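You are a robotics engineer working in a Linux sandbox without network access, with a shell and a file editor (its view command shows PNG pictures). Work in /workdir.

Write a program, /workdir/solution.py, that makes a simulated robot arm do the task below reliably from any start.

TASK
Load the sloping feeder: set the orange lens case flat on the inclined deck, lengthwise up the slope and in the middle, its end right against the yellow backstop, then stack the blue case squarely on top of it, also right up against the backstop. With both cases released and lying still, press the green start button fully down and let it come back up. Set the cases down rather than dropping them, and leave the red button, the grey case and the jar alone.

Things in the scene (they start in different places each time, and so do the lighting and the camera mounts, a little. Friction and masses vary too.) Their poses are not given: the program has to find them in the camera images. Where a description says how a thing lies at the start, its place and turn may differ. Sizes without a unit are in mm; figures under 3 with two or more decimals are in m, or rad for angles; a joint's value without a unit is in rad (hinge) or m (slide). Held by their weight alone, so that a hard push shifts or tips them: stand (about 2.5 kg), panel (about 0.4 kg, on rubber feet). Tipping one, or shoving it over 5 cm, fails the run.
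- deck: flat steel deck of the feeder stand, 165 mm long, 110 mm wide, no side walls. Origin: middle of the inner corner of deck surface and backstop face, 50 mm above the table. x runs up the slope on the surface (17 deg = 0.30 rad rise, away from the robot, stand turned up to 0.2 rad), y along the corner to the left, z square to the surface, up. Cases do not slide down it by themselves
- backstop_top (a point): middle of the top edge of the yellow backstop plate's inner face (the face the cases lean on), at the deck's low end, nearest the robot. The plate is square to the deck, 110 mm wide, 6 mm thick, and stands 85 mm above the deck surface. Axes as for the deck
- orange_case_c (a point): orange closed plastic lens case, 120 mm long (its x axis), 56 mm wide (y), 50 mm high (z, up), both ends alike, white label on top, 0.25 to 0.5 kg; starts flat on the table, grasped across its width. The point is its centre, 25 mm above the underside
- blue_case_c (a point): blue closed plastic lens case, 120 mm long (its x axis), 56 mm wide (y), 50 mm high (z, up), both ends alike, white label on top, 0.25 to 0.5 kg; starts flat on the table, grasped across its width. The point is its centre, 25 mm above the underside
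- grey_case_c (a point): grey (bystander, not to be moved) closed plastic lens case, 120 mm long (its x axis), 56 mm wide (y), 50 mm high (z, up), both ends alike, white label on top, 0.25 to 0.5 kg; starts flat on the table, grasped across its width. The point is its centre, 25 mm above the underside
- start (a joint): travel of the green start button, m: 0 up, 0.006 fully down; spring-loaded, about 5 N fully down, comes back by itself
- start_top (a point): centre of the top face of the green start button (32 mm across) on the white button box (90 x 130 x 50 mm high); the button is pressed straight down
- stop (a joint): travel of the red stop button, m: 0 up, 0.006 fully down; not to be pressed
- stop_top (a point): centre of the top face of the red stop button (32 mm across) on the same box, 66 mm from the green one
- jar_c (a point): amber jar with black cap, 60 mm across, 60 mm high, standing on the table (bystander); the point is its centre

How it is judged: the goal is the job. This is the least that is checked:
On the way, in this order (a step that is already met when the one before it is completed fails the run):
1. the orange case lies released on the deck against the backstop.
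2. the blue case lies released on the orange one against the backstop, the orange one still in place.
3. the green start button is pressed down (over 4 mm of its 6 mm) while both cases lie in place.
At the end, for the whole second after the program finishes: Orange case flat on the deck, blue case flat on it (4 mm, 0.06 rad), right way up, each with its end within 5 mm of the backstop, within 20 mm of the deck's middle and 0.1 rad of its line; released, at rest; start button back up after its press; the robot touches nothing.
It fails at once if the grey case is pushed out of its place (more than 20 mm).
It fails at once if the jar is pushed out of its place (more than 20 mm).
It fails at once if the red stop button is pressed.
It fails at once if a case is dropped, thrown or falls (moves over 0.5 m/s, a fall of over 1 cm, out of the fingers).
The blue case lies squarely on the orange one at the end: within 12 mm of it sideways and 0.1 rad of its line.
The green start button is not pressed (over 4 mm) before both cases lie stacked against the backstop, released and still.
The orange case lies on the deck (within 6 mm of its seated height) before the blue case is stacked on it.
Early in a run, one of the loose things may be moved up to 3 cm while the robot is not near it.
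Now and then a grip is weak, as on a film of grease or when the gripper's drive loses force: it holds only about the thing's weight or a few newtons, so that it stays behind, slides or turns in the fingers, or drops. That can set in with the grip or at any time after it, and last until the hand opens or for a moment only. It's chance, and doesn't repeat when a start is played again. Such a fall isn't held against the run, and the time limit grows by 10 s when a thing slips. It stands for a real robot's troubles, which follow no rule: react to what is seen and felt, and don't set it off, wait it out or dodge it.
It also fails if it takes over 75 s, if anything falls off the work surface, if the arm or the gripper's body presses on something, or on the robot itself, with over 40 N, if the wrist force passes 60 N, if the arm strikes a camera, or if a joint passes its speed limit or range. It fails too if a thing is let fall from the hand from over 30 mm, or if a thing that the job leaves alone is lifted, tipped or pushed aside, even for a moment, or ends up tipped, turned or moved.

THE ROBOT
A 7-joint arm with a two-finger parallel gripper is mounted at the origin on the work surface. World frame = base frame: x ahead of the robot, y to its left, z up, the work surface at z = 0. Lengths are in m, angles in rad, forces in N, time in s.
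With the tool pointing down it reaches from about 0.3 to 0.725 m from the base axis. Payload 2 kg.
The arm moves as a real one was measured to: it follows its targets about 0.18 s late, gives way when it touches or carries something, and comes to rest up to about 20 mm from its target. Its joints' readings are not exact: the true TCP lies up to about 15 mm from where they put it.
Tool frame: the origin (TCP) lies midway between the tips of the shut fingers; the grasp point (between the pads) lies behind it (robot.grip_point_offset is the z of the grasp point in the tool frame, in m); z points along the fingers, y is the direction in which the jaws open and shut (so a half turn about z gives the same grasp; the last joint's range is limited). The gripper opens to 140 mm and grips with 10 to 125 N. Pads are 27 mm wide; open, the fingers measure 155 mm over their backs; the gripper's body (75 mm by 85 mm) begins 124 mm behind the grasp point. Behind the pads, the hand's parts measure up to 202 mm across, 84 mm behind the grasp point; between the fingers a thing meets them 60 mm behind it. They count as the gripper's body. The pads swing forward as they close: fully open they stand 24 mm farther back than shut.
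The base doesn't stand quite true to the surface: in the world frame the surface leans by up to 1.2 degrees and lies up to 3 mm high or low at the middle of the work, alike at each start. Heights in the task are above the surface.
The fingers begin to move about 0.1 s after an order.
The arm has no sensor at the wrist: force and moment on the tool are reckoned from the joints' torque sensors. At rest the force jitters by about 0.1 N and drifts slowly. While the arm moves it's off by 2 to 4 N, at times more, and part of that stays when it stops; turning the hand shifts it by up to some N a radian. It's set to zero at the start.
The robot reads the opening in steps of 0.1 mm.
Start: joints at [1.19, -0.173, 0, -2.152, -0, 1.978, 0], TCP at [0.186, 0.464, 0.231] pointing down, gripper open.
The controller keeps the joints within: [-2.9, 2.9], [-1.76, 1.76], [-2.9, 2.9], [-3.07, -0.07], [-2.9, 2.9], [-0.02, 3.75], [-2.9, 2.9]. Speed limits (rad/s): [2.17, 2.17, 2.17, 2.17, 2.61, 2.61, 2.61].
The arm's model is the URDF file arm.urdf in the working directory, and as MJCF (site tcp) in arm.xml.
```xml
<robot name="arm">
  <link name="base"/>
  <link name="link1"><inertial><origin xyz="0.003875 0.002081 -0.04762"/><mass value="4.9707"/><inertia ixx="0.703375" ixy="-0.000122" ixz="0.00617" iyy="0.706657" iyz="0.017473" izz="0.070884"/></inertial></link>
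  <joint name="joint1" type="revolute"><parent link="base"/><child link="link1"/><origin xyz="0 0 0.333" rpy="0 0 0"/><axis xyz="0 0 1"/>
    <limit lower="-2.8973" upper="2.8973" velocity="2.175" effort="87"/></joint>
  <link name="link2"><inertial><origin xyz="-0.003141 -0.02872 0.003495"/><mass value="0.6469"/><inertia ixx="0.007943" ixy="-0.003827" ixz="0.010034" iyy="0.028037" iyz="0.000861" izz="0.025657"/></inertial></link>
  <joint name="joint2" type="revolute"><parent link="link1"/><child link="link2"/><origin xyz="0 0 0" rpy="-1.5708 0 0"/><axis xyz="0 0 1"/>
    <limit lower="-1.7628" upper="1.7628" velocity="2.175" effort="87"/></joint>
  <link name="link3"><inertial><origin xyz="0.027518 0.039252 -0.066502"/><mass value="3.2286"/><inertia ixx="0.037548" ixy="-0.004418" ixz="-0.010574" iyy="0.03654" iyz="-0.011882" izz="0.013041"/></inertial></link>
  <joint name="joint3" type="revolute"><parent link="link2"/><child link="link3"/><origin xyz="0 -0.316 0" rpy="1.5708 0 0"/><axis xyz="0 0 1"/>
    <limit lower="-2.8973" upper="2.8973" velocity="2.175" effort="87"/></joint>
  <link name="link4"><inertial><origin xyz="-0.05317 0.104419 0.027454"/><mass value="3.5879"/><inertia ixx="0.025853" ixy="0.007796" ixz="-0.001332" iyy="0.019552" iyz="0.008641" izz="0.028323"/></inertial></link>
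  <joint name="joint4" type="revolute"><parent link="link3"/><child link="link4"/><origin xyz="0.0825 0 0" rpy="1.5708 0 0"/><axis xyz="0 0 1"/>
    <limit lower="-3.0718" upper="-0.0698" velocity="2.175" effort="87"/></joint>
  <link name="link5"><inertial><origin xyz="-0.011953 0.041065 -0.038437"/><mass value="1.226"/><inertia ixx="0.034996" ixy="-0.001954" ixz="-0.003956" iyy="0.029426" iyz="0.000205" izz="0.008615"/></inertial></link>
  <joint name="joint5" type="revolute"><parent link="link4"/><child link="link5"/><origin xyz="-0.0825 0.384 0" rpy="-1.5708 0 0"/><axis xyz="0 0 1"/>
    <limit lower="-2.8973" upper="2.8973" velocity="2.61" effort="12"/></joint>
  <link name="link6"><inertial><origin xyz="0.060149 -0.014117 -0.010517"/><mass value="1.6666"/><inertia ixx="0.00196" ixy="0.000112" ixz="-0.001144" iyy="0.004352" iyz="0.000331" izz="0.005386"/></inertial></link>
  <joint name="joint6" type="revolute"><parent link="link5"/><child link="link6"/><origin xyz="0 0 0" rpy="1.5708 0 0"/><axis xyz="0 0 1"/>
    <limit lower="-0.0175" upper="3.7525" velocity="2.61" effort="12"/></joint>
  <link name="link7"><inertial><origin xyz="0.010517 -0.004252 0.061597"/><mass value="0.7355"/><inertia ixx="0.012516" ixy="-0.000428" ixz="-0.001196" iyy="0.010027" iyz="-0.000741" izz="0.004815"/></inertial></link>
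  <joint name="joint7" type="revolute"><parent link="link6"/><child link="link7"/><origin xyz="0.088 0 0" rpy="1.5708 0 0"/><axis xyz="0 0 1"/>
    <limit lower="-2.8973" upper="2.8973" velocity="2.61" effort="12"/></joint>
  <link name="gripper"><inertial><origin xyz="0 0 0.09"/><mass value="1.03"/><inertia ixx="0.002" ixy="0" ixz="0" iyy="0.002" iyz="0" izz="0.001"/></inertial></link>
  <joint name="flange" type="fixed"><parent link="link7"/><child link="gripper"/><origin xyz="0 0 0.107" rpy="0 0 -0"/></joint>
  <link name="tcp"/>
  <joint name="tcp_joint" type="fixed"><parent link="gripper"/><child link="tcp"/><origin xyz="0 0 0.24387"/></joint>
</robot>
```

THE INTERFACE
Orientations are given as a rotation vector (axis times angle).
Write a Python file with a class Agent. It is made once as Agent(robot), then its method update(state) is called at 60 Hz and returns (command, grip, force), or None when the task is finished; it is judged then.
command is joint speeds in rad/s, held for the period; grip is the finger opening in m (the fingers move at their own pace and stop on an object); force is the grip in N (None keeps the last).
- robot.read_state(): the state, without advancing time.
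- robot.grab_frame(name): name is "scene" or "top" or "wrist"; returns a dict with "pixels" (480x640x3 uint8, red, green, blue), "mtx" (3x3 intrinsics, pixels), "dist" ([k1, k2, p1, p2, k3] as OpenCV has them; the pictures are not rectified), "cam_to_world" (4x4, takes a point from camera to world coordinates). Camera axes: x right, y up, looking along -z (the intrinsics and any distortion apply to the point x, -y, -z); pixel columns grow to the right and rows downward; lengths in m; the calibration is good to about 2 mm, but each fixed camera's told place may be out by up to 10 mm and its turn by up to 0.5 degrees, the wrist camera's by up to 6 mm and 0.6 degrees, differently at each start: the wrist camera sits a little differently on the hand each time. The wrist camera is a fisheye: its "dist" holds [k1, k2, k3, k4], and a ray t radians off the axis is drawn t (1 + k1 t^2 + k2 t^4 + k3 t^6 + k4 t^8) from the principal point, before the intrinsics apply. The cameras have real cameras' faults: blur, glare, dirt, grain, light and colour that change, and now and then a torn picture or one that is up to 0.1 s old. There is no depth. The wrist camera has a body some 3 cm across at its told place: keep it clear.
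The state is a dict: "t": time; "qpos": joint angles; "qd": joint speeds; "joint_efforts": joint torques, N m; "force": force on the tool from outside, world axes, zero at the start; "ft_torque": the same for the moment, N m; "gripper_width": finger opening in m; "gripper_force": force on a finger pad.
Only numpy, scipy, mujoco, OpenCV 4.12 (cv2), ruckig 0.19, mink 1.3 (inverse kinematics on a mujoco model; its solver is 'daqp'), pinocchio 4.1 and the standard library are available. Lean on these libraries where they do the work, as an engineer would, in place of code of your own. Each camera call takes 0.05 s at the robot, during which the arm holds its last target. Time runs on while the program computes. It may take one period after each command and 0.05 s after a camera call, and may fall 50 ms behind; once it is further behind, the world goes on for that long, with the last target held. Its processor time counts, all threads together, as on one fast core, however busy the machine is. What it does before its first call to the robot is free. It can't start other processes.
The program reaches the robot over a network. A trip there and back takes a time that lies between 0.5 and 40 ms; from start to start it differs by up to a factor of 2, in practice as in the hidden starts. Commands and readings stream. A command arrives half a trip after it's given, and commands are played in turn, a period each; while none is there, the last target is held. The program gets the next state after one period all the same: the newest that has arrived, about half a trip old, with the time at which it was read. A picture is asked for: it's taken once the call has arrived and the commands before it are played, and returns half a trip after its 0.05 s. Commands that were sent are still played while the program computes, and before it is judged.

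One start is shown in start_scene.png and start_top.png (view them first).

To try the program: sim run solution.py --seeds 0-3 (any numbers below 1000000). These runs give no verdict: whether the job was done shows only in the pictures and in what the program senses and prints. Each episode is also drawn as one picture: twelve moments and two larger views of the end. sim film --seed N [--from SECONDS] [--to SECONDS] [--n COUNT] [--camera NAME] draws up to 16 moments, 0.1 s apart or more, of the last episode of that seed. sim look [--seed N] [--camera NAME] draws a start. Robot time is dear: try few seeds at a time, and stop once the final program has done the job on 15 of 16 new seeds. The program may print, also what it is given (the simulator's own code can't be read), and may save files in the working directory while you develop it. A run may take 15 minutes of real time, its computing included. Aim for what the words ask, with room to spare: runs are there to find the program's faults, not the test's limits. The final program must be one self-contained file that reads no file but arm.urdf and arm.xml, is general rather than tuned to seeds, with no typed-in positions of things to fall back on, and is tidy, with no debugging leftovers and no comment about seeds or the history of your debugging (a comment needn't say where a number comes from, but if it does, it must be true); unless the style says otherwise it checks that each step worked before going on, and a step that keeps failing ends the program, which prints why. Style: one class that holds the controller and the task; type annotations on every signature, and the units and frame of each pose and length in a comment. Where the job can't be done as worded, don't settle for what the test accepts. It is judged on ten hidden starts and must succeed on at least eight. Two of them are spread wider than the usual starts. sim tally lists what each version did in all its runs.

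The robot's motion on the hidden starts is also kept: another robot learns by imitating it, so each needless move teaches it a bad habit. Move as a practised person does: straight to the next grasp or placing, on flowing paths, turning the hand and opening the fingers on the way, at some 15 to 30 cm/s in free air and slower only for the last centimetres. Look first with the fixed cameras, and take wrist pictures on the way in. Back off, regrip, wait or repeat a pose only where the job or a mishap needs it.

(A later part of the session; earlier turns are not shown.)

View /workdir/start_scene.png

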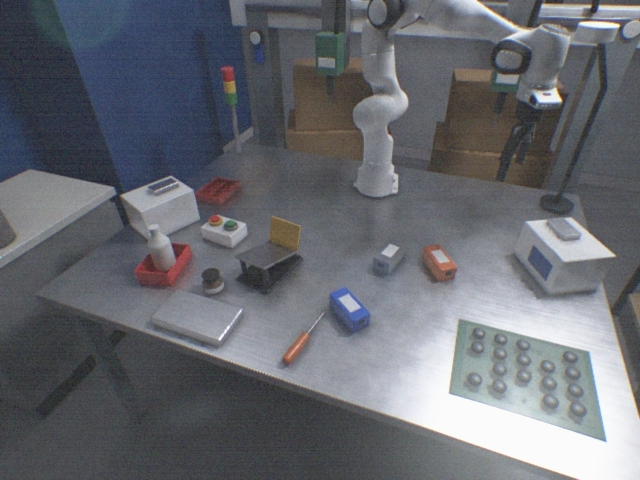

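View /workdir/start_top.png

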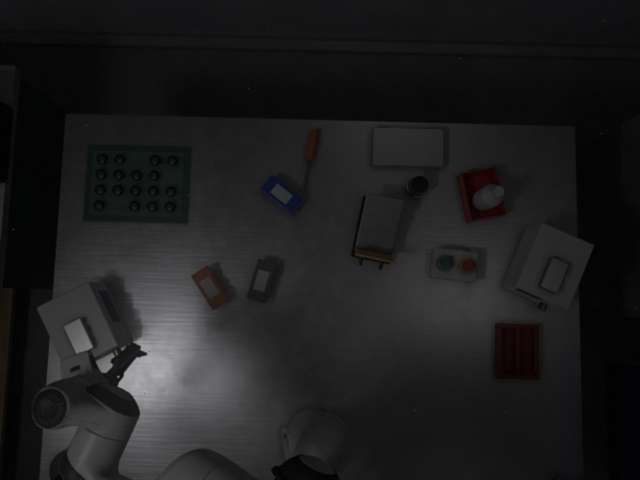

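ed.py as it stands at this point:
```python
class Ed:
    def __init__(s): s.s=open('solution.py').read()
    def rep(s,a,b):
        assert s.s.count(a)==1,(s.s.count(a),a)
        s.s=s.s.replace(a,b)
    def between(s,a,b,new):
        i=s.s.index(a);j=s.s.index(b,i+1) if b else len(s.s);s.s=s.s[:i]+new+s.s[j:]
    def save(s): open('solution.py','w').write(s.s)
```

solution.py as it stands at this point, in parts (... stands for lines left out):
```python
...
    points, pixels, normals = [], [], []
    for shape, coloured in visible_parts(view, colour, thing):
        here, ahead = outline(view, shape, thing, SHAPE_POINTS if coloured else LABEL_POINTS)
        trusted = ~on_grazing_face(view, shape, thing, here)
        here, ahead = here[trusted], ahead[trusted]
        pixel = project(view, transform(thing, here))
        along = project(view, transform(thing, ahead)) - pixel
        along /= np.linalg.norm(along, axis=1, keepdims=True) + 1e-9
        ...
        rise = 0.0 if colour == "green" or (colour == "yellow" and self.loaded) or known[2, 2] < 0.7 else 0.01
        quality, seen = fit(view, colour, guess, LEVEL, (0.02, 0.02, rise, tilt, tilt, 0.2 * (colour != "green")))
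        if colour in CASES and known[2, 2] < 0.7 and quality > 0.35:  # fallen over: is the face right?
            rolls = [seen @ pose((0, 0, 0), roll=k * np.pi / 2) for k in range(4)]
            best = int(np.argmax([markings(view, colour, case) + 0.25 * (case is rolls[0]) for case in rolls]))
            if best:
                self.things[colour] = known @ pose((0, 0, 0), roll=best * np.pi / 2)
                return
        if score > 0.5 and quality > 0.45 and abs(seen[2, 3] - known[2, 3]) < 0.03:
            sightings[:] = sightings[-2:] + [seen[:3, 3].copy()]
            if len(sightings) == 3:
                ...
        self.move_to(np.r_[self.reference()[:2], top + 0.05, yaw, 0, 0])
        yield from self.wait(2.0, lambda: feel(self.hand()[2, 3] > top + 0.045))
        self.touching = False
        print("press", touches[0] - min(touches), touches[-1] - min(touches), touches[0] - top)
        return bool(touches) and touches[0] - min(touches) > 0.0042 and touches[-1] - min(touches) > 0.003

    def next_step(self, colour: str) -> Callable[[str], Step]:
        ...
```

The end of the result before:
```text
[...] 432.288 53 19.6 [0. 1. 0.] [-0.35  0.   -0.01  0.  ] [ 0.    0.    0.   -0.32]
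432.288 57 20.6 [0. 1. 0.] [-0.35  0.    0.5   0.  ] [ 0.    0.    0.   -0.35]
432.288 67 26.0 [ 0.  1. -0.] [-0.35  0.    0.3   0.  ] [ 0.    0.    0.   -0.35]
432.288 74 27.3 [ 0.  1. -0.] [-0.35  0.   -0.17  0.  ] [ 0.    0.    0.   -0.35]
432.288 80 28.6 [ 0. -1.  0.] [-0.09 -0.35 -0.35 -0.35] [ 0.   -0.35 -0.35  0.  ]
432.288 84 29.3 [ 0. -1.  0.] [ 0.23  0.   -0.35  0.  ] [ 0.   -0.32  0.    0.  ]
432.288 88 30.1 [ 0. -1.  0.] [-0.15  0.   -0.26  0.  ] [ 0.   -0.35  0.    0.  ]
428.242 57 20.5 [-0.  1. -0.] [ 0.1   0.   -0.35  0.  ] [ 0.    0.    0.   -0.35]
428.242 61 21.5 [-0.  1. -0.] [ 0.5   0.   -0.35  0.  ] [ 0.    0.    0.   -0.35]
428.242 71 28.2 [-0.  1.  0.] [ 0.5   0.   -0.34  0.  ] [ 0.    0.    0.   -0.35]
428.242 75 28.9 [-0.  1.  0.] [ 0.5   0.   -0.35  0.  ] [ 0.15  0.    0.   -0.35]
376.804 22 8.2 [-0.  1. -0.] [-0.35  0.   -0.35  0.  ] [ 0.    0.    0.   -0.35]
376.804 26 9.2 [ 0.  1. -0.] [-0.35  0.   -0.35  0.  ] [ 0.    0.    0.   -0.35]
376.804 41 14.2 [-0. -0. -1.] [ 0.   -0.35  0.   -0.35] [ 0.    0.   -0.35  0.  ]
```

```bash
cd /workdir; python - <<'E'
from ed import Ed
e=Ed()
e.rep('''        trusted = ~on_grazing_face(view, shape, thing, here)
        here, ahead = here[trusted], ahead[trusted]
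''','''        if coloured:
            trusted = ~on_grazing_face(view, shape, thing, here)
            here, ahead = here[trusted], ahead[trusted]
''')
e.between('            rolls = [seen @','        if score > 0.5 and','''            marks = [markings(view, colour, seen @ pose((0, 0, 0), roll=k * np.pi / 2)) for k in range(4)]
            best = 1 + int(np.argmax(marks[1:]))
            if marks[best] > max(marks[0], 0.0) + 0.25 or label_evidence(view, colour, seen) < -0.25:
                self.things[colour] = known @ pose((0, 0, 0), roll=best * np.pi / 2)
                return
''')
e.between('        print("press"','        return bool(touches)','')
e.save()
E
sed -n '300,$p' solution.py | head -c 29000
```

```bash
cd /workdir; sed -n '300,$p' solution.py | tail -c +29001
```

```text
    """Places (m, world frame) within reach, at a given world z (m), of a colour's largest blobs."""
    mask = np.uint8(likeness(view["rgb"], colour) > 0.4)
    _, _, stats, centres = cv2.connectedComponentsWithStats(mask)
    places = [back_project(view, centres[i], height)
              for i in np.argsort(-stats[1:, 4])[:25] + 1 if stats[i, 4] >= 12]
    return [place for place in places if place[0] > 0 and REACH[0] < np.hypot(*place[:2]) < REACH[1]][:6]


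def clutter(view: View, places: Array, radius: float) -> Array:
    """The strongest edge within radius (m) of each place (m, world frame) in an overhead picture."""
    shade = np.log(cv2.GaussianBlur(view["rgb"].mean(axis=2), (0, 0), 1.5) + 10.0)
    reach = int(radius * view["mtx"][0, 0] / view["pose"][2, 3])
    disc = cv2.getStructuringElement(cv2.MORPH_ELLIPSE, (2 * reach + 1, 2 * reach + 1))
    edges = cv2.dilate(np.float32(np.hypot(*np.gradient(shade))), disc)
    return cv2.remap(edges, np.float32(project(view, places)[None]), None, cv2.INTER_NEAREST, borderValue=1.0)[0]


# ---------------------------------------------------------------- the arm
# The hand frame has its origin at the TCP, x as the tool frame has it and z back along the
# fingers. The wrist camera sits on its -x side.
PERIOD = 1 / 60                          # s
TOOL_TO_HAND = np.diag([1.0, -1.0, -1.0, 1.0])
JOINT_SPEED = 0.8 * np.array([2.17, 2.17, 2.17, 2.17, 2.61, 2.61, 2.61])  # rad/s
# A spring-and-damper model of the drives, fitted to recorded motion; used as feed-forward.
JOINT_STIFFNESS = np.array([46.0, 49.0, 42.0, 31.0, 123.0, 40.0, 27.0])   # N m/rad
JOINT_DAMPING = np.array([3.4, 8.1, 2.0, 6.5, 10.3, 1.9, 2.0])            # N m s/rad
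JOINT_FRICTION = np.array([0.65, 0.96, 0.68, 0.76, 2.25, 1.36, 0.84])     # N m
TOOL_STIFFNESS = np.repeat([306.0, 23.0], 3)                              # N/m, N m/rad
TOOL_DAMPING = np.repeat([23.0, 2.75], 3)                                 # N s/m, N m s/rad
LAG = 7                                  # periods by which the arm trails the reference

SPEED = 0.27                             # m/s, level travel
TURN_SPEED = np.array([1.3, 0.9, 0.9])   # rad/s in yaw, pitch and roll
ARM_JOINT_PACE = 0.85                    # rad/s, planned for the first four joints
RISE_SPEED = 0.20                        # m/s, up and down
CAREFUL_SPEED = 0.08                     # m/s, down after a mishap
GRIP_FORCE = 70.0                        # N
FULL_OPENING = 0.140                     # m
FINGER_ROOM = 0.014                      # m, between each open finger and the case
GRASP_DEPTH = 0.035                      # m, TCP below the top of the case
LOW_THINGS = 0.060                       # m, tallest loose thing above the table
FEEDER_TOP = 0.132                       # m, backstop above the table
CLEARANCE = 0.025                        # m, kept above those in passing
BUMP = 12.0                              # N, rise in force that ends a descent
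HOVER = (0.007, 0.0, 0.012)              # m, off the seat in deck axes, where touch takes over
OVERTRAVEL = 0.011                       # m, how far past its seen place a contact is sought
SEATED = np.array([0.0038, 0.009, 0.012, 0.06])  # limits: gap, sideways, height (m), yaw (rad)
ATTEMPTS = 5                             # tries at any one step
CASES = ("orange", "blue")               # in the order of loading
LEVEL = np.eye(4)                        # world axes


class Agent:
    """The arm's controller and the task."""

    def __init__(self, robot: Any) -> None:
        self.robot = robot
        self.model = mujoco.MjModel.from_xml_path("arm.xml")
        self.data = mujoco.MjData(self.model)
        self.ik = mink.Configuration(self.model)
        self.tool_task = mink.FrameTask("tcp", "site", position_cost=1.0, orientation_cost=0.3)
        self.posture_task = mink.PostureTask(self.model, cost=[0, 0, 0.01, 0, 0, 0, 0], gain=0.02)
        self.posture_task.set_target(np.zeros(7))
        self.limits = [mink.ConfigurationLimit(self.model, min_distance_from_limits=0.04)]

        # The hand's reference: x, y, z (m) and yaw, pitch, roll (rad) in the world frame.
        self.planner = ruckig.Ruckig(6, PERIOD)
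        self.plan, self.plan_out = ruckig.InputParameter(6), ruckig.OutputParameter(6)
        self.plan.max_acceleration = [0.7, 0.7, 0.6, 3.0, 1.2, 1.2]
        self.plan.max_jerk = [4.5, 4.5, 3.5, 15.0, 6.0, 6.0]
        self.jacobian = np.eye(6, 7)                     # of the TCP at the reference, world axes

        self.state = robot.read_state()
        self.clock = self.state["t"] - PERIOD            # s, time the reference has reached
        self.target = np.array(self.state["qpos"])       # rad, the sum of the commands so far
        self.trail = deque([self.target.copy()] * (LAG + 1), maxlen=LAG + 1)  # rad, joint reference
        self.integral, self.friction = np.zeros(7), np.zeros(7)
        self.forces = deque([np.zeros(3)], maxlen=60)    # N, world axes
        self.touching = False                            # in contact, the integral is held
        self.bumps = 0                                   # times the open hand has run into something
        self.backlog = 0.0                               # s of commands that the speed limit holds up
        self.tempo = 1.0                                 # share of real time by which the reference advances
        self.lead = 0.0                                  # s, by which the target is sent ahead
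        self.descent = RISE_SPEED                        # m/s, limit on the way down
        self.opening = float(self.state["gripper_width"])  # m
        self.ik.update(self.target)
        self.plan.current_position = coordinates(self.hand())
        self.move_to(self.reference())
        self.tool_task.set_target_from_configuration(self.ik)

        self.things: dict[str, Array] = {}               # pose by colour, world frame
        self.sightings: dict[str, list[Array]] = {colour: [] for colour in HUES}  # m, world frame
        self.loaded: dict[str, Array] = {}               # poses of the cases in place, deck frame
        self.table = 0.0                                 # m, world z of the table
        self.overview: View = {}                         # the first overhead picture
        self.mount = np.eye(4)                           # wrist camera's pose, hand frame
        self.held: str | None = None
        self.span = CASE[1]                              # m, the held case between the pads
        self.in_hand = np.eye(4)                         # held case's pose, hand frame
        self.as_grasped = np.eye(4)                      # the same just after the grasp
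        self.task = self.run()

    # ------------------------------------------------------------ control
    def update(self, state: dict[str, Any]) -> tuple[Array, float, float] | None:
        """One period: joint speeds (rad/s), finger opening (m) and grip (N), or None at the end."""
        self.state = state
        self.forces.append(np.array(state["force"]))
        try:
            next(self.task)
        except StopIteration:
            return None
        except RuntimeError as reason:
            print(f"Stopped: {reason}")
            return None
        return self.servo(), self.opening, GRIP_FORCE

    def servo(self) -> Array:
        """Advances the reference to the present, more slowly while the joints cannot keep up;
        the joint speeds (rad/s) that follow it."""
        periods = int(np.clip(round((self.state["t"] - self.clock) / PERIOD), 1, 6))
        self.clock = self.state["t"]
        for _ in range(periods):
            behind = max(self.shortfall() / 0.003, self.backlog / 0.05)
            self.tempo += 0.1 * (float(np.clip(2.0 - behind, 0.3, 1.0)) - self.tempo)
            self.planner.delta_time = PERIOD * self.tempo
            self.planner.update(self.plan, self.plan_out)
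            self.plan_out.pass_to_input(self.plan)
            now = self.reference()
            self.tool_task.set_target(mink.SE3.from_matrix(pose(now[:3], *now[3:]) @ TOOL_TO_HAND))
            speeds = mink.solve_ik(self.ik, [self.tool_task, self.posture_task], PERIOD, "daqp", 1e-6, limits=self.limits)
            self.ik.integrate_inplace(np.clip(speeds, -0.8 * JOINT_SPEED, 0.8 * JOINT_SPEED), PERIOD)
            self.trail.append(self.ik.q.copy())
            stride = self.trail[-1] - self.trail[-2]
            self.friction += (np.sign(stride) - self.friction) * (1.0 - np.exp(-np.abs(stride) / 0.001))
        speed = stride / PERIOD
        acceleration = np.clip((stride - self.trail[-2] + self.trail[-3]) / PERIOD ** 2, -6.0, 6.0)

        self.data.qpos[:] = self.trail[-1]
        mujoco.mj_fwdPosition(self.model, self.data)
        jacobian, inertial = self.jacobian, np.zeros(7)
        mujoco.mj_jacSite(self.model, self.data, jacobian[:3], jacobian[3:], 0)
        mujoco.mj_mulM(self.model, self.data, inertial, acceleration)
        stiffness = np.diag(JOINT_STIFFNESS) + jacobian.T @ (TOOL_STIFFNESS[:, None] * jacobian)
        torque = (inertial + JOINT_FRICTION * self.friction + JOINT_DAMPING * speed
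                  + jacobian.T @ (TOOL_DAMPING * (jacobian @ speed)))

        error = self.trail[0] - self.state["qpos"]
        if not self.touching:
            self.integral = np.clip(self.integral + 2.5 * error * periods * PERIOD, -0.08, 0.08)
        wanted = self.trail[-1] + self.lead * speed + np.linalg.solve(stiffness, torque) + 0.4 * error + self.integral
        command = (np.clip(wanted, *self.model.jnt_range.T) - self.target) / PERIOD
        demand = max(np.abs(command / JOINT_SPEED).max(), 1.0)
        self.backlog = (demand - 1.0) * PERIOD
        self.target = self.target + command / demand * PERIOD  # scaled as a whole, to keep to the path
        return command / demand

    def shortfall(self) -> float:
        """How far (m) the joint reference, with its limits, falls short of the hand's reference."""
        return float(np.linalg.norm(self.tool_task.compute_error(self.ik)[:3]))

    def hand(self) -> Array:
        """The hand's pose (m, world frame) by the joint readings."""
        self.data.qpos[:] = self.state["qpos"]
        mujoco.mj_kinematics(self.model, self.data)
        tool = pose(self.data.site_xpos[0])
        tool[:3, :3] = self.data.site_xmat[0].reshape(3, 3)
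        return tool @ TOOL_TO_HAND

    def reference(self) -> Array:
        """The hand's reference coordinates (m and rad, world frame)."""
        return np.array(self.plan.current_position)

    def force(self, periods: int = 3) -> Array:
        """Mean force on the tool (N, world axes) over the last few periods."""
        return np.mean(list(self.forces)[-periods:], axis=0)

    def move_to(self, goal: Array, slant: bool = False) -> None:
        """Heads for hand coordinates (m and rad, world frame). With slant the height changes
        in step with the rest, otherwise at its own pace."""
        now = self.reference()
        way, (yaw, pitch, roll) = (goal - now)[:2], (goal - now)[3:]
        # Far out the elbow must turn fast for little travel, so the hand goes slower there.
        spin = pose((0, 0, 0), now[3])[:3, :3] @ (roll, pitch, yaw)
        joint_time = np.abs(np.linalg.pinv(self.jacobian) @ np.r_[way, 0.0, spin])[:4].max() / ARM_JOINT_PACE  # s
        hand_time = max(np.linalg.norm(way) / SPEED, *np.abs([yaw, pitch, roll]) / TURN_SPEED, 0.1)  # s
        pace = float(np.clip(hand_time / (joint_time + 1e-6), 0.3, 1.0))
        share = (np.abs(way) + 0.02) / np.linalg.norm(np.abs(way) + 0.02)
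        level = np.clip(np.abs(self.plan.current_velocity[:2]), pace * SPEED * share, pace * SPEED)
        together, alone = ruckig.Synchronization.Time, ruckig.Synchronization.No
        self.plan.control_interface = ruckig.ControlInterface.Position
        self.plan.per_dof_synchronization = [together, together, together if slant else alone] + [together] * 3
        self.plan.max_velocity = [*level, RISE_SPEED if goal[2] > now[2] else self.descent, *pace * TURN_SPEED]
        self.plan.target_position, self.plan.target_velocity = goal, np.zeros(6)

    def glide(self, velocity: Array) -> None:
        """Moves the hand at a velocity (m/s, world axes) without turning it."""
        self.plan.control_interface = ruckig.ControlInterface.Velocity
        self.plan.per_dof_synchronization = [ruckig.Synchronization.No] * 6
        self.plan.target_velocity = np.r_[velocity, np.zeros(3)]

    def wait(self, seconds: float, until: Callable[[], bool] = lambda: False) -> Step:
        """Lets time pass; whether the condition was met before it ran out."""
        end = self.state["t"] + seconds
        while not until():
            if self.state["t"] >= end:
                return False
            yield
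        return True

    def top_of(self, colour: str) -> float:
        """World z (m) of a case's highest corner."""
        return transform(self.things[colour], CASE_SHAPE)[:, 2].max()

    def safe_height(self, start: Array, end: Array) -> float:
        """World z (m) of the TCP that clears all things between two hand coordinates (m and rad, world frame)."""
        path, deck = np.linspace(start[:3], end[:3], 16), coordinates(self.things["yellow"])
        along = transform(np.linalg.inv(pose(deck[:3], deck[3])), path)[:, :2]
        from_feeder = np.linalg.norm(np.maximum(np.abs(along - (0.06, 0.0)) - (0.10, 0.06), 0.0), axis=1).min()
        top = self.table + (FEEDER_TOP if from_feeder < 0.08 else LOW_THINGS)
        for colour in set(CASES) - {self.held}:
            if np.linalg.norm((path - self.things[colour][:3, 3])[:, :2], axis=1).min() < 0.13:
                top = max(top, self.top_of(colour))
        if self.held:
            top -= min(transform(pose((0, 0, 0), *end_pose[3:]) @ self.in_hand, CASE_SHAPE)[:, 2].min()
                       for end_pose in (start, end))
        return top + CLEARANCE

    def travel(self, aim: Callable[[], Array], watch: Callable[[float], Step], ready: Callable[[], bool],
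               give_up: Callable[[], bool] = lambda: False, gate: float = 0.01) -> Step:
        """Rises, crosses and, once ready, comes down to hand coordinates (m and rad, world frame)
        in one arc; whether it got there. On the way, watch is given the level distance left (m)
        and may sharpen the aim. The hand is lined up before it is lower than gate (m) above the
        aim. A bump or the loss of a held case ends the move."""
        origin, crossing = self.reference(), False
        watched = moving = self.state["t"]
        deadline = watched + 7.0
        while self.state["t"] < deadline and not self.lost_case() and not give_up():
            now, goal = self.reference(), aim()
            distance = np.linalg.norm((goal - now)[:2])
            landing = ready() and distance < 0.04 and np.abs(goal - now)[3:].max() < 0.2
            ahead = now + (goal - now) * min(1.0, 0.08 / (distance + 1e-6))
            crossing |= landing or (now[2] + 0.2 * self.plan.current_velocity[2]
                                    > self.safe_height(now, ahead) - CLEARANCE)
            target = goal.copy() if crossing else origin.copy()
            if landing or distance > 0.04 or np.abs(goal - now)[3:].max() > 0.2:
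                moving = self.state["t"]
            elif self.state["t"] > moving + 1.5:  # still not seen well: glare or dirt may be in the way
                target[:2] += 0.03 * np.array([np.cos(2 * self.state["t"]), np.sin(2 * self.state["t"])])
            if landing:
                target[2] = goal[2] + gate * np.clip((distance - 0.005) / 0.005, 0.0, 1.0)
            else:
                target[2] = max(goal[2] + 0.03, self.safe_height(now, goal))
            self.move_to(target, slant=not landing and target[2] < now[2] - 0.002)
            if landing and np.linalg.norm(self.hand()[:3, 3] - goal[:3]) < 0.004:
                return True
            if landing and self.force()[2] - np.median(self.forces, axis=0)[2] > BUMP:
                self.move_to(coordinates(self.hand()) + (0, 0, 0.04, 0, 0, 0))
                self.bumps += self.held is None
                yield from self.wait(0.5)
                return False
            if self.shortfall() > 0.02:
                raise RuntimeError("the arm cannot reach where the hand must go")
            if self.state["t"] > watched + (0.10 if distance < 0.06 and not landing else 0.18) and not (landing and now[2] < goal[2] + 0.004):
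                yield from watch(distance)
                watched = self.state["t"]
            yield
        self.glide(np.zeros(3))
        return False

    # ------------------------------------------------------------ looking
    def look(self, camera: str) -> Step:
        """Takes a picture. The arm's target stands still meanwhile, so it is sent ahead first."""
        self.lead = 0.025
        yield
        self.lead = 0.0
        frame = self.robot.grab_frame(camera)
        self.state = self.robot.read_state()
        return make_view(frame)

    def resting_poses(self, colour: str, place: Array) -> list[Array]:
        """Ways a thing may stand at a place (m, world frame) at the start."""
        if colour == "yellow":
            return [pose((place[0] + 0.015, place[1], DECK_HEIGHT), yaw, -SLOPE) for yaw in np.linspace(-0.4, 0.4, 5)]
        if colour == "green":
            return [pose(place)]
        return [pose(place, yaw) for yaw in np.arange(12) * np.pi / 12]

    def survey(self) -> Step:
        """Finds the cases, the feeder and the start button with the fixed cameras."""
        heights = {"orange": CASE[2] / 2, "blue": CASE[2] / 2, "yellow": DECK_HEIGHT + 0.04, "green": BUTTON_HEIGHT}
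        for _ in range(ATTEMPTS):
            views = [(yield from self.look("top")), (yield from self.look("scene"))]
            for colour in [colour for colour in heights if colour not in self.things]:
                places: list[Array] = []
                for place in itertools.chain(*(candidates(view, colour, heights[colour]) for view in views)):
                    if all(np.linalg.norm(place - other) > 0.025 for other in places):
                        places.append(place)
                found = [[match(view, colour, self.resting_poses(colour, place), 0.035) for view in views] for place in places]
                best = max(found, key=lambda pair: sum(max(score, 0.5) ** 3 for score, _ in pair), default=[])
                fits = [fit(view, colour, guess, LEVEL, (0.02, 0.02, 0, 0, 0, 0.2 * (colour != "green")))
                        for view, (score, guess) in zip(views, best) if score > 0.7]
                if fits:
                    self.things[colour] = max(fits, key=lambda result: result[0])[1]
                    self.things[colour][:3, 3] = np.mean([thing[:3, 3] for _, thing in fits], axis=0)
            if len(self.things) == len(heights):
                self.overview = views[0]
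                self.mount = np.linalg.inv(self.hand()) @ (yield from self.look("wrist"))["pose"]
                return
        raise RuntimeError(f"cannot find: {', '.join(colour for colour in heights if colour not in self.things)}")

    def sharpen(self, view: View, colour: str) -> None:
        """Updates a thing's pose from a wrist picture, if it is seen well there."""
        known, sightings = self.things[colour], self.sightings[colour]
        turns = (0.0,) if sightings or colour == "green" else (0.0, -0.2, 0.2)
        guesses = [pose(known[:3, 3], turn) @ pose(-known[:3, 3]) @ known for turn in turns]
        score, guess = match(view, colour, guesses, 0.06)
        tilt = 0.1 if colour in CASES and np.abs(known[2, :3]).max() < np.cos(0.1) else 0.0
        # Height comes from apparent size, unless it is known better or there is little to measure.
        rise = 0.0 if colour == "green" or (colour == "yellow" and self.loaded) or known[2, 2] < 0.7 else 0.01
        quality, seen = fit(view, colour, guess, LEVEL, (0.02, 0.02, rise, tilt, tilt, 0.2 * (colour != "green")))
        if colour in CASES and known[2, 2] < 0.7 and quality > 0.35:  # fallen over: is the face right?
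            marks = [markings(view, colour, seen @ pose((0, 0, 0), roll=k * np.pi / 2)) for k in range(4)]
            best = 1 + int(np.argmax(marks[1:]))
            if marks[best] > max(marks[0], 0.0) + 0.25 or label_evidence(view, colour, seen) < -0.25:
                self.things[colour] = known @ pose((0, 0, 0), roll=best * np.pi / 2)
                return
        if score > 0.5 and quality > 0.45 and abs(seen[2, 3] - known[2, 3]) < 0.03:
            sightings[:] = sightings[-2:] + [seen[:3, 3].copy()]
            if len(sightings) == 3:
                seen[2, 3] = np.median(sightings, axis=0)[2]
            self.things[colour] = seen

    def sure_of(self, colour: str) -> bool:
        """Whether the last two wrist pictures agree on where a thing is, so that it also lies still."""
        sightings = self.sightings[colour]
        return len(sightings) > 1 and np.linalg.norm((sightings[-1] - sightings[-2])[:2]) < 0.006

    def check_grip(self, view: View) -> None:
        """Updates the held case's pose in the hand from a wrist picture, if it is seen well there."""
        hand = view["pose"] @ np.linalg.inv(self.mount)
        labelled = len(visible_parts(view, self.held, hand @ self.in_hand)) > 1  # without it, tilt does not show
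        spread = (0.01, 0.005, 0.01, 0, 0.1 * labelled, 0)
        quality, seen = fit(view, self.held, hand @ self.in_hand, hand, spread)
        if quality < 0.6 and labelled:
            guesses = [hand @ pose((0, 0, -sunk), 0.0, turn) @ self.in_hand
                       for sunk in (0.0, 0.015) for turn in (-0.5, -0.25, 0.0, 0.25, 0.5)]
            retry = fit(view, self.held, match(view, self.held, guesses, 0.02)[1], hand, spread)
            quality, seen = max((quality, seen), retry, key=lambda result: result[0])
        if quality > 0.5:
            self.in_hand = np.linalg.inv(hand) @ seen
            if self.slip()[1] < 0.09:  # within the fit's doubt: square it up about the top face
                top, square = np.array([0.0, 0.0, CASE[2] / 2]), self.as_grasped[:3, :3]
                self.in_hand[:3, 3] += self.in_hand[:3, :3] @ square.T @ top - top
                self.in_hand[:3, :3] = square

    def slip(self) -> tuple[float, float]:
        """How far the held case has slid (m) and turned (rad) in the fingers."""
        change = np.linalg.inv(self.as_grasped) @ self.in_hand
        return float(np.linalg.norm(change[:3, 3])), float(Rotation.from_matrix(change[:3, :3]).magnitude())

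    def lost_case(self) -> bool:
        """Whether the fingers have closed on nothing where they should hold a case."""
        return self.held is not None and self.state["gripper_width"] < self.span - 0.010

    def inspect(self, colour: str) -> Step:
        """A case's pose (m, deck frame) as a wrist picture shows it against the backstop; None if unseen."""
        view = yield from self.look("wrist")
        deck, last = self.things["yellow"], coordinates(np.linalg.inv(self.things["yellow"]) @ self.things[colour])
        quality, case = fit(view, colour, match(view, colour, [deck @ pose(last[:3], last[3])], 0.03)[1],
                            deck, (0.01, 0.01, 0.005, 0, 0, 0.1))
        backstop_quality, backstop = fit(view, "yellow", deck, deck, (0.005, 0, 0, 0, 0, 0))
        return np.linalg.inv(backstop if backstop_quality > 0.4 else deck) @ case if quality > 0.5 else None

    def fallen_poses(self, view: View, colour: str) -> list[list[Array]]:
        """Groups of poses (world frame) in which a loose case could explain a blob of its colour:
        one group for each bed and each face it may lie on."""
        quarter = np.pi / 2
        faces = [pose((0, 0, CASE[2 - k % 2] / 2), 0.0, 0.0, k * quarter) for k in range(4)]
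        faces += [pose((0, 0, CASE[0] / 2), 0.0, quarter, k * quarter) for k in range(4)]
        beds = [pose((*place[:2], self.table)) for place in candidates(view, colour, self.table + CASE[2] / 2)]
        for layer in range(1 + len(set(self.loaded) - {colour})):
            bed = self.things["yellow"] @ pose((0.07, 0.0, layer * CASE[2]))
            for place in candidates(view, colour, bed[2, 3] + CASE[2] / 2):
                x, y, _ = transform(np.linalg.inv(bed), place)
                if np.hypot(x, y) < 0.10:
                    beds.append(bed @ pose((x, y, 0.0)))
        return [[bed @ pose((0, 0, 0), yaw) @ face for yaw in np.arange(0.0, np.pi if k < 4 else quarter, np.pi / 12)]
                for bed in beds if np.linalg.norm(bed[:2, 3] - self.reference()[:2]) < 0.35
                for k, face in enumerate(faces)]

    def find_again(self, colour: str) -> Step:
        """Lets go, and finds where and on which face a case lies that has got away."""
        self.held, self.touching = None, False
        self.opening = max(self.opening, min(self.span + 2 * FINGER_ROOM, FULL_OPENING))
        yield from self.wait(0.4, lambda: self.state["gripper_width"] > self.opening - 0.01)
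        spread, wrist = (0.02, 0.02, 0.0015, 0.05, 0.05, 0.2), (yield from self.look("wrist"))
        quality, case = fit(wrist, colour, match(wrist, colour, [self.things[colour]], 0.035)[1], LEVEL, spread)
        if quality > 0.7 and label_evidence(wrist, colour, case) > 0.3:  # it has stayed where it lay
            self.things[colour], self.sightings[colour] = levelled(case), [case[:3, 3].copy()]
            return
        self.descent = CAREFUL_SPEED  # it may lie close to something
        for attempt in range(ATTEMPTS):
            wrist, scene = (yield from self.look("wrist")), (yield from self.look("scene"))
            for view, other in [(wrist, scene), (scene, wrist)][:1 + (attempt > 0)]:
                matches = sorted((match(view, colour, poses, 0.03) for poses in self.fallen_poses(view, colour)),
                                 key=lambda result: -result[0])
                ranked = []
                for score, guess in [result for result in matches[:8] if result[0] > 0.6]:
                    quality, case = fit(view, colour, guess, LEVEL, spread)
                    elsewhere = label_evidence(other, colour, match(other, colour, [case], 0.03)[1])
                    if quality > 0.65:
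                        ranked.append((score + 0.5 * quality + markings(view, colour, case) + 0.3 * elsewhere, case))
                if ranked:
                    self.things[colour] = levelled(max(ranked, key=lambda result: result[0])[1])
                    self.sightings[colour] = [self.things[colour][:3, 3].copy()] * (view is wrist)
                    return
            now = self.reference()  # the hand may hide it: draw up and back for a wider view
            inward = np.clip(np.hypot(*now[:2]) - 0.40, 0.0, 0.06) / np.hypot(*now[:2])
            self.move_to(np.r_[now[:2] * (1.0 - inward * (attempt > 0)), max(now[2], self.table + 0.27), now[3], 0, 0])
            yield from self.wait(1.0)
        raise RuntimeError(f"the {colour} case got away and is not to be seen")

    def free_place(self) -> Array:
        """A bare place on the table (m, world frame) with room to tilt the hand."""
        places = np.array([(reach * np.cos(bearing), reach * np.sin(bearing), self.table)
                           for reach in np.linspace(0.45, 0.60, 4) for bearing in np.linspace(-0.8, 0.8, 23)])
        for thing in (self.things["yellow"] @ pose((0.06, 0, 0)), self.things["green"]):
            places = places[np.linalg.norm(places[:, :2] - thing[:2, 3], axis=1) > 0.28]
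        return places[np.argmin(clutter(self.overview, places, 0.11) + 0.1 * clutter(self.overview, places, 0.20))]

    # ------------------------------------------------------------ handling a case
    def cramped(self, hand: Array, span: float) -> bool:
        """Whether the open hand would meet the feeder at a grasp (world frame) of span (m)."""
        finger, knuckle = span / 2 + FINGER_ROOM + 0.010, 0.055 + 0.3 * (span + 2 * FINGER_ROOM)  # m, half-widths
        outer = np.array([(x, side * y, z) for x in (-0.016, 0.016) for side in (-1, -0.7, 0.7, 1)
                          for y, z in ((finger, 0.0), (finger + 0.010, 0.06), (knuckle, 0.10))])
        x, y, z = transform(np.linalg.inv(self.things["yellow"]) @ hand, outer).T
        height = np.where(x < 0.003, BACKSTOP[2], CASE[2] * len(self.loaded) * (np.abs(y) < CASE[1] / 2 + 0.005))
        return bool(np.any((np.abs(y) < BACKSTOP[1] / 2 + 0.004) & (x > -0.035) & (x < 0.17) & (z < height)))

    def grasp_from_above(self, colour: str, next_yaw: float, by_ends: bool = False) -> tuple[Array, float]:
        """The hand's pose (m, case's frame) and the span (m) of a grasp across a case or by its
        ends, whichever way round turns least on the way there and on to a hand yaw (rad)."""
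        case = self.things[colour]
        bearing, across = np.arctan2(case[1, 3], case[0, 3]), by_ends * np.pi / 2
```

```text
   frame, size = lying(case, np.clip((self.reference()[3] + next_yaw) / 2, bearing - 1.0, bearing + 1.0) - across)
        depth = GRASP_DEPTH + 0.010 * by_ends  # wide pads stand farther back
        return np.linalg.inv(case) @ frame @ pose((0, 0, size[2] / 2 - depth), across), size[0 if by_ends else 1]

    def rename_axes(self, turn: Array) -> None:
        """Changes which of the held case's faces is which, by a turn in its own frame."""
        self.things[self.held], self.in_hand, self.as_grasped = (
            matrix @ turn for matrix in (self.things[self.held], self.in_hand, self.as_grasped))

    def pick(self, colour: str, hold: Array, span: float) -> Step:
        """Grasps a case that is span (m) wide between the pads, with the hand at the pose hold
        (m, case's frame); whether it is in the fingers. If not, its pose is brought up to date."""
        self.span, opening = span, min(span + 2 * FINGER_ROOM, FULL_OPENING)
        label_side = self.things[colour][:3, 2].copy()

        def misjudged() -> bool:
            return self.things[colour][:3, 2] @ label_side < 0.5

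        def aim() -> Array:
            """The grasp, shifted so that the fingers come down along a tilted case's sides."""
            goal, up = coordinates(self.things[colour] @ hold), lying(self.things[colour], 0.0)[0][:2, 2]
            goal[:2] += up * np.clip(self.reference()[2] - goal[2] - 0.02, 0.0, 0.05)
            return goal

        def watch(distance: float) -> Step:
            astride = self.hand()[2, 3] < self.top_of(colour)
            if opening > self.opening or not astride:
                self.opening = opening
            if distance < 0.20 and not (astride and self.sure_of(colour)):
                self.sharpen((yield from self.look("wrist")), colour)

        def ready() -> bool:
            return self.sure_of(colour) and abs(self.state["gripper_width"] - opening) < 0.008

        arrived = yield from self.travel(aim, watch, ready, misjudged, GRASP_DEPTH + 0.008)
        self.descent = RISE_SPEED if arrived else CAREFUL_SPEED
        if arrived:
            self.opening = 0.0
            yield from self.wait(0.5, lambda: self.state["gripper_force"] > 0.5 * GRIP_FORCE)
        if not arrived or abs(self.state["gripper_width"] - span) > 0.009:
            if not misjudged():
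                yield from self.find_again(colour)
            return False
        self.held, self.in_hand, self.bumps = colour, np.linalg.inv(hold), 0
        self.in_hand[:3, 3] = transform(np.linalg.inv(self.hand()), self.things[colour][:3, 3]) * (1, 0, 1)
        self.as_grasped = self.in_hand.copy()
        view = yield from self.look("wrist")
        # The opening tells the case's width from its height, and so on which face it lies.
        if span < CASE[0] - 0.01 and (self.state["gripper_width"] > 0.0505) != (span > 0.053):
            turns = [pose((0, 0, 0), roll=roll) for roll in (np.pi / 2, -np.pi / 2)]
            self.rename_axes(min(turns, key=lambda turn: (self.things[colour] @ turn)[2, 2]))
            self.span = CASE[1] + CASE[2] - span
        self.check_grip(view)
        self.as_grasped = self.in_hand.copy()
        return True

    def feel_down(self, bed: Array, backstop: bool) -> Step:
        """Lowers the held case by touch until its centre is about at a pose (world frame, z up from
        the bed), first against the backstop and then down along it if there is one; whether its
        bed was felt."""
        axes, begun, bias = bed[:3, :3], self.state["t"], self.force(4)
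        against, down = not backstop, False
        while self.state["t"] < begun + 3.0 and not self.lost_case():
            if self.state["t"] < begun + 0.15:
                bias = self.force(6)
            push, _, load = (self.force() - bias) @ axes  # N
            gap, _, lift = transform(np.linalg.inv(bed), (self.hand() @ self.in_hand)[:3, 3])  # m
            held_back = (self.hand()[:3, 3] - self.reference()[:3]) @ axes[:, 0]  # m
            self.touching |= max(push, load) > 2.0
            against |= (push > 1.5 + max(load, 0.0) and held_back > 0.0055) or gap < -OVERTRAVEL
            down = load > 5.5
            if against and (down or lift < -OVERTRAVEL):
                break
            inward = np.clip(0.012 * (3.5 + max(load, 0.0) * (not against) - push), -0.02, 0.03)
            downward = 0.035 if against else np.clip(min(3.0 * (lift - 0.008), 0.01 * (2.0 - load)), -0.01, 0.02)
            self.glide(-axes @ (inward * (backstop and gap > -OVERTRAVEL), 0.0, downward))
            yield
        self.glide(np.zeros(3))
        if not (against and down):  # a weak grip gives way before the bed is felt: see if it is there
            self.check_grip((yield from self.look("wrist")))
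            down = abs(transform(np.linalg.inv(bed), (self.hand() @ self.in_hand)[:3, 3])[2]) < 0.005
        return down and not self.lost_case()

    def release(self) -> Step:
        """Opens the fingers and eases off the contact."""
        case = self.hand() @ self.in_hand
        self.things[self.held], self.sightings[self.held] = case, [case[:3, 3].copy()]
        self.opening, self.held = min(self.span + 2 * FINGER_ROOM, FULL_OPENING), None
        self.move_to(coordinates(self.hand()))
        opened = yield from self.wait(1.0, lambda: self.state["gripper_width"] > self.span + 0.004)
        self.touching = False
        if not opened:
            raise RuntimeError("the fingers do not open")

    def set_down(self, case: Array) -> Step:
        """Sets the held case down at a pose (world frame) and lets go, or finds it if it gets away."""
        colour, bed = self.held, lying(case, 0.0)[0]

        def watch(distance: float) -> Step:
            if distance < 0.15:
                self.check_grip((yield from self.look("wrist")))

        def aim() -> Array:
            return coordinates(pose((0, 0, 0.018)) @ case @ np.linalg.inv(self.in_hand))

        for _ in range(ATTEMPTS):
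            self.touching = False
            miss = np.linalg.inv(case) @ self.hand() @ self.in_hand
            near = np.linalg.norm(miss[:3, 3]) < 0.025 and np.trace(miss[:3, :3]) > 2.9
            if (near or (yield from self.travel(aim, watch, lambda: True))) and (yield from self.feel_down(bed, False)):
                return (yield from self.release())
            if self.lost_case():
                return (yield from self.find_again(colour))
            case = pose((0, 0, -0.005)) @ case
            bed = lying(case, 0.0)[0]
        raise RuntimeError(f"cannot set the {colour} case down")

    def roll_axis(self, colour: str) -> Array:
        """The level axis (world axes) about which a quarter turn brings a case's label upwards."""
        case = self.things[colour]
        axis = case[:3, 1 if abs(case[2, 0]) > 0.7 else 0] * (1, 1, 0)
        return axis * np.sign(axis @ np.cross(case[:3, 2], (0, 0, 1)) + 1e-9) / np.linalg.norm(axis)

    def askew(self, colour: str, place: Array) -> float:
        """The turn about z (rad) that points a case's roll axis from the base at a place (m, world frame)."""
        axis = self.roll_axis(colour)
        return wrap(np.arctan2(place[1], place[0]) - np.arctan2(axis[1], axis[0]))

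    def fetch(self, colour: str) -> Step:
        """Carries a fallen case to a free place, by its ends if there is no room at its sides."""
        place = self.free_place()
        bearing = np.arctan2(place[1], place[0])
        hold, span = self.grasp_from_above(colour, bearing)
        if self.cramped(self.things[colour] @ hold, span) or self.bumps in (2, 3):
            hold, span = self.grasp_from_above(colour, bearing, by_ends=True)
        if (yield from self.pick(colour, hold, span)):
            yaw = bearing + wrap(self.reference()[3] + self.askew(colour, place) - bearing)
            case = pose((0, 0, 0), yaw) @ self.as_grasped
            case[:3, 3] = place + (0, 0, lying(case, 0.0)[1][2] / 2)
            yield from self.set_down(case)

    def turn_over(self, colour: str) -> Step:
        """Gives a case a quarter turn: grasps it with the hand tilted one way, and sets it down
        with the hand tilted the other."""
        case, axis = self.things[colour], self.roll_axis(colour)
        yaw = np.arctan2(axis[1], axis[0]) + np.pi / 2
        bearing = np.arctan2(case[1, 3], case[0, 3])
        yaw = bearing + np.copysign(np.pi / 2, self.reference()[3] - bearing) + wrap(yaw - bearing - np.pi / 2)
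        tilt = np.pi / 4 * np.sign(axis[:2] @ (-np.sin(yaw), np.cos(yaw)))
        span, beyond = (CASE[1], 0.005) if abs(case[2, 0]) > 0.7 else (CASE[0], 0.018)  # m; TCP past the centre
        hold = np.linalg.inv(case) @ pose(case[:3, 3], yaw, -tilt) @ pose((0, 0, -beyond))
        if (yield from self.pick(colour, hold, span)):
            turned = pose((0, 0, 0), yaw, tilt) @ self.as_grasped
            turned[:3, 3] = self.things[colour][:3, 3] + (0, 0, (lying(turned, 0.0)[1][2] - lying(case, 0.0)[1][2]) / 2)
            yield from self.set_down(turned)
            if self.things[colour][2, 2] > 0.7:  # see that the label is on top
                self.move_to(self.reference() + (0, 0, 0.04, 0, 0, 0))
                yield from self.find_again(colour)

    # ------------------------------------------------------------ the task
    def seat(self, colour: str) -> Array:
        """Where a case belongs (m, deck frame): in the middle, or squarely on the first case."""
        if colour == CASES[0]:
            return pose((CASE[0] / 2, 0.0, CASE[2] / 2))
        below = coordinates(self.loaded[CASES[0]])
        return pose((CASE[0] / 2, below[1], 1.5 * CASE[2]), below[3])

    def confirm(self, colour: str, slack: float = 1.0) -> Step:
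        """Looks whether a case lies where it belongs, and keeps the record of it; None if it is
        not seen. Slack widens the limits for a look from afar."""
        verdict = None
        for _ in range(3):
            case = yield from self.inspect(colour)
            if case is not None:
                self.things[colour] = self.things["yellow"] @ case
                gap, sideways, height, yaw = coordinates(np.linalg.inv(self.seat(colour)) @ case)[:4]
                verdict = bool(np.all(np.abs([max(gap, 0.0), sideways, height, yaw]) < slack * SEATED))
            if verdict:
                self.loaded[colour] = case
                break
        return verdict

    def place(self, colour: str) -> Step:
        """Carries the held case to the feeder, sets it down against the backstop and lets go;
        whether it got that far. A case that slips early or turns far is not carried on."""
        start = self.reference()

        def bed() -> Array:
            return self.things["yellow"] @ self.seat(colour)

        def aim() -> Array:
            return coordinates(bed() @ pose(HOVER) @ np.linalg.inv(self.in_hand))

        def early() -> bool:
            return np.linalg.norm((self.reference() - start)[:2]) < 0.2 * np.linalg.norm(bed()[:2, 3] - start[:2])

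        def watch(distance: float) -> Step:
            if distance < 0.15 or early():
                view = yield from self.look("wrist")
                self.check_grip(view)
                if distance < 0.15:
                    self.sharpen(view, "yellow")

        def slipping() -> bool:
            slid, turned = self.slip()
            weak = self.state["gripper_force"] < 0.4 * GRIP_FORCE
            return turned > 0.4 or (early() and (weak or slid > 0.010 or turned > 0.15))

        for _ in range(ATTEMPTS):
            self.sightings["yellow"], self.touching = self.sightings["yellow"][-1:], False
            arrived = yield from self.travel(aim, watch, lambda: self.sure_of("yellow"), slipping)
            if arrived and (yield from self.feel_down(bed(), True)):
                lift = transform(np.linalg.inv(bed()), (self.hand() @ self.in_hand)[:3, 3])[2]
                self.things["yellow"] = self.things["yellow"] @ pose((0, 0, np.clip(lift, -0.006, 0.006)))
                yield from self.release()
                return True
            if self.lost_case() or slipping():
                break
        return False

    def load(self, colour: str) -> Step:
        """One try at getting an upright case from where it lies to its place on the feeder."""
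        if not (yield from self.pick(colour, *self.grasp_from_above(colour, coordinates(self.things["yellow"])[3]))):
            return
        underside = self.things[colour][2, 3] - CASE[2] / 2
        if not self.loaded and abs(underside - self.table) < 0.025:
            self.table, self.things["yellow"][2, 3] = underside, underside + DECK_HEIGHT
        if self.in_hand[0, 0] < 0:  # both ends are alike
            self.rename_axes(pose((0, 0, 0), np.pi))
        if self.in_hand[2, 2] > 0.7 and (yield from self.place(colour)):
            self.move_to(self.reference() + (0, 0, 0.05, 0, 0, 0))
            verdict = yield from self.confirm(colour)
            if verdict is None:  # not seen, but felt into place
                self.loaded[colour] = self.seat(colour)
            elif not verdict:
                yield from self.find_again(colour)
        elif not self.lost_case():
            yield from self.set_down(self.things[colour])
        else:
            yield from self.find_again(colour)
            fell_beside = self.things[colour][2, 3] < self.table + DECK_HEIGHT
            over_first = np.linalg.norm(self.reference()[:2] - self.things[CASES[0]][:2, 3]) < 0.08
            if self.loaded and fell_beside and over_first and (yield from self.confirm(CASES[0], 2.0)) is False:
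                self.loaded.clear()  # the fall has knocked the first case out of place

    def press(self) -> Step:
        """Presses the start button and comes off it; whether it was felt to go down and come back."""
        self.sightings["green"], yaw = [], self.reference()[3]
        self.things["green"][2, 3] = self.things["yellow"][2, 3] - DECK_HEIGHT + BUTTON_HEIGHT

        def aim() -> Array:
            return np.r_[self.things["green"][:3, 3] + (0, 0, 0.016), yaw, 0, 0]

        def watch(distance: float) -> Step:
            if self.hand()[2, 3] > self.top_of(CASES[1]):
                self.opening = 0.0
            if distance < 0.15:
                self.sharpen((yield from self.look("wrist")), "green")

        if not (yield from self.travel(aim, watch, lambda: self.sure_of("green") and self.state["gripper_width"] < 0.01)):
            return False
        self.glide(np.array([0.0, 0.0, -0.035]))
        yield from self.wait(0.15)
        bias, self.touching = self.force(6), True
        touches: list[float] = []  # m, world z of the TCP while the pads bear on the button

        def feel(done: bool) -> bool:
            if self.state["gripper_force"] > 0.3:
                touches.append(self.hand()[2, 3])
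            return done

        top = self.things["green"][2, 3]
        yield from self.wait(2.5, lambda: feel((self.force(5) - bias)[2] > 9.0 or self.hand()[2, 3] < top - 0.025))
        self.move_to(np.r_[self.reference()[:2], top + 0.05, yaw, 0, 0])
        yield from self.wait(2.0, lambda: feel(self.hand()[2, 3] > top + 0.045))
        self.touching = False
        return bool(touches) and touches[0] - min(touches) > 0.0042 and touches[-1] - min(touches) > 0.003

    def next_step(self, colour: str) -> Callable[[str], Step]:
        """What a case that is not yet in place needs next."""
        case = self.things[colour]
        if case[2, 2] > 0.7:
            hold, span = self.grasp_from_above(colour, 0.0)
            return self.fetch if self.bumps >= 2 or self.cramped(case @ hold, span) else self.load
        place = self.free_place()
        has_room = np.linalg.norm(case[:2, 3] - place[:2]) < 0.04 and abs(self.askew(colour, place)) < 0.3
        return self.turn_over if has_room else self.fetch

    def run(self) -> Step:
        """The whole job."""
        yield from self.survey()
        tries: Counter[tuple[str, str]] = Counter()
        while len(self.loaded) < len(CASES):
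            colour = CASES[len(self.loaded)]
            step = self.next_step(colour)
            tries[colour, step.__name__] += 1
            if tries[colour, step.__name__] > ATTEMPTS:
                raise RuntimeError(f"the step '{step.__name__}' keeps failing with the {colour} case")
            yield from step(colour)
        for _ in range(ATTEMPTS):
            if (yield from self.press()):
                return
        raise RuntimeError(f"the start button was not felt to go down and come back in {ATTEMPTS} tries")
```

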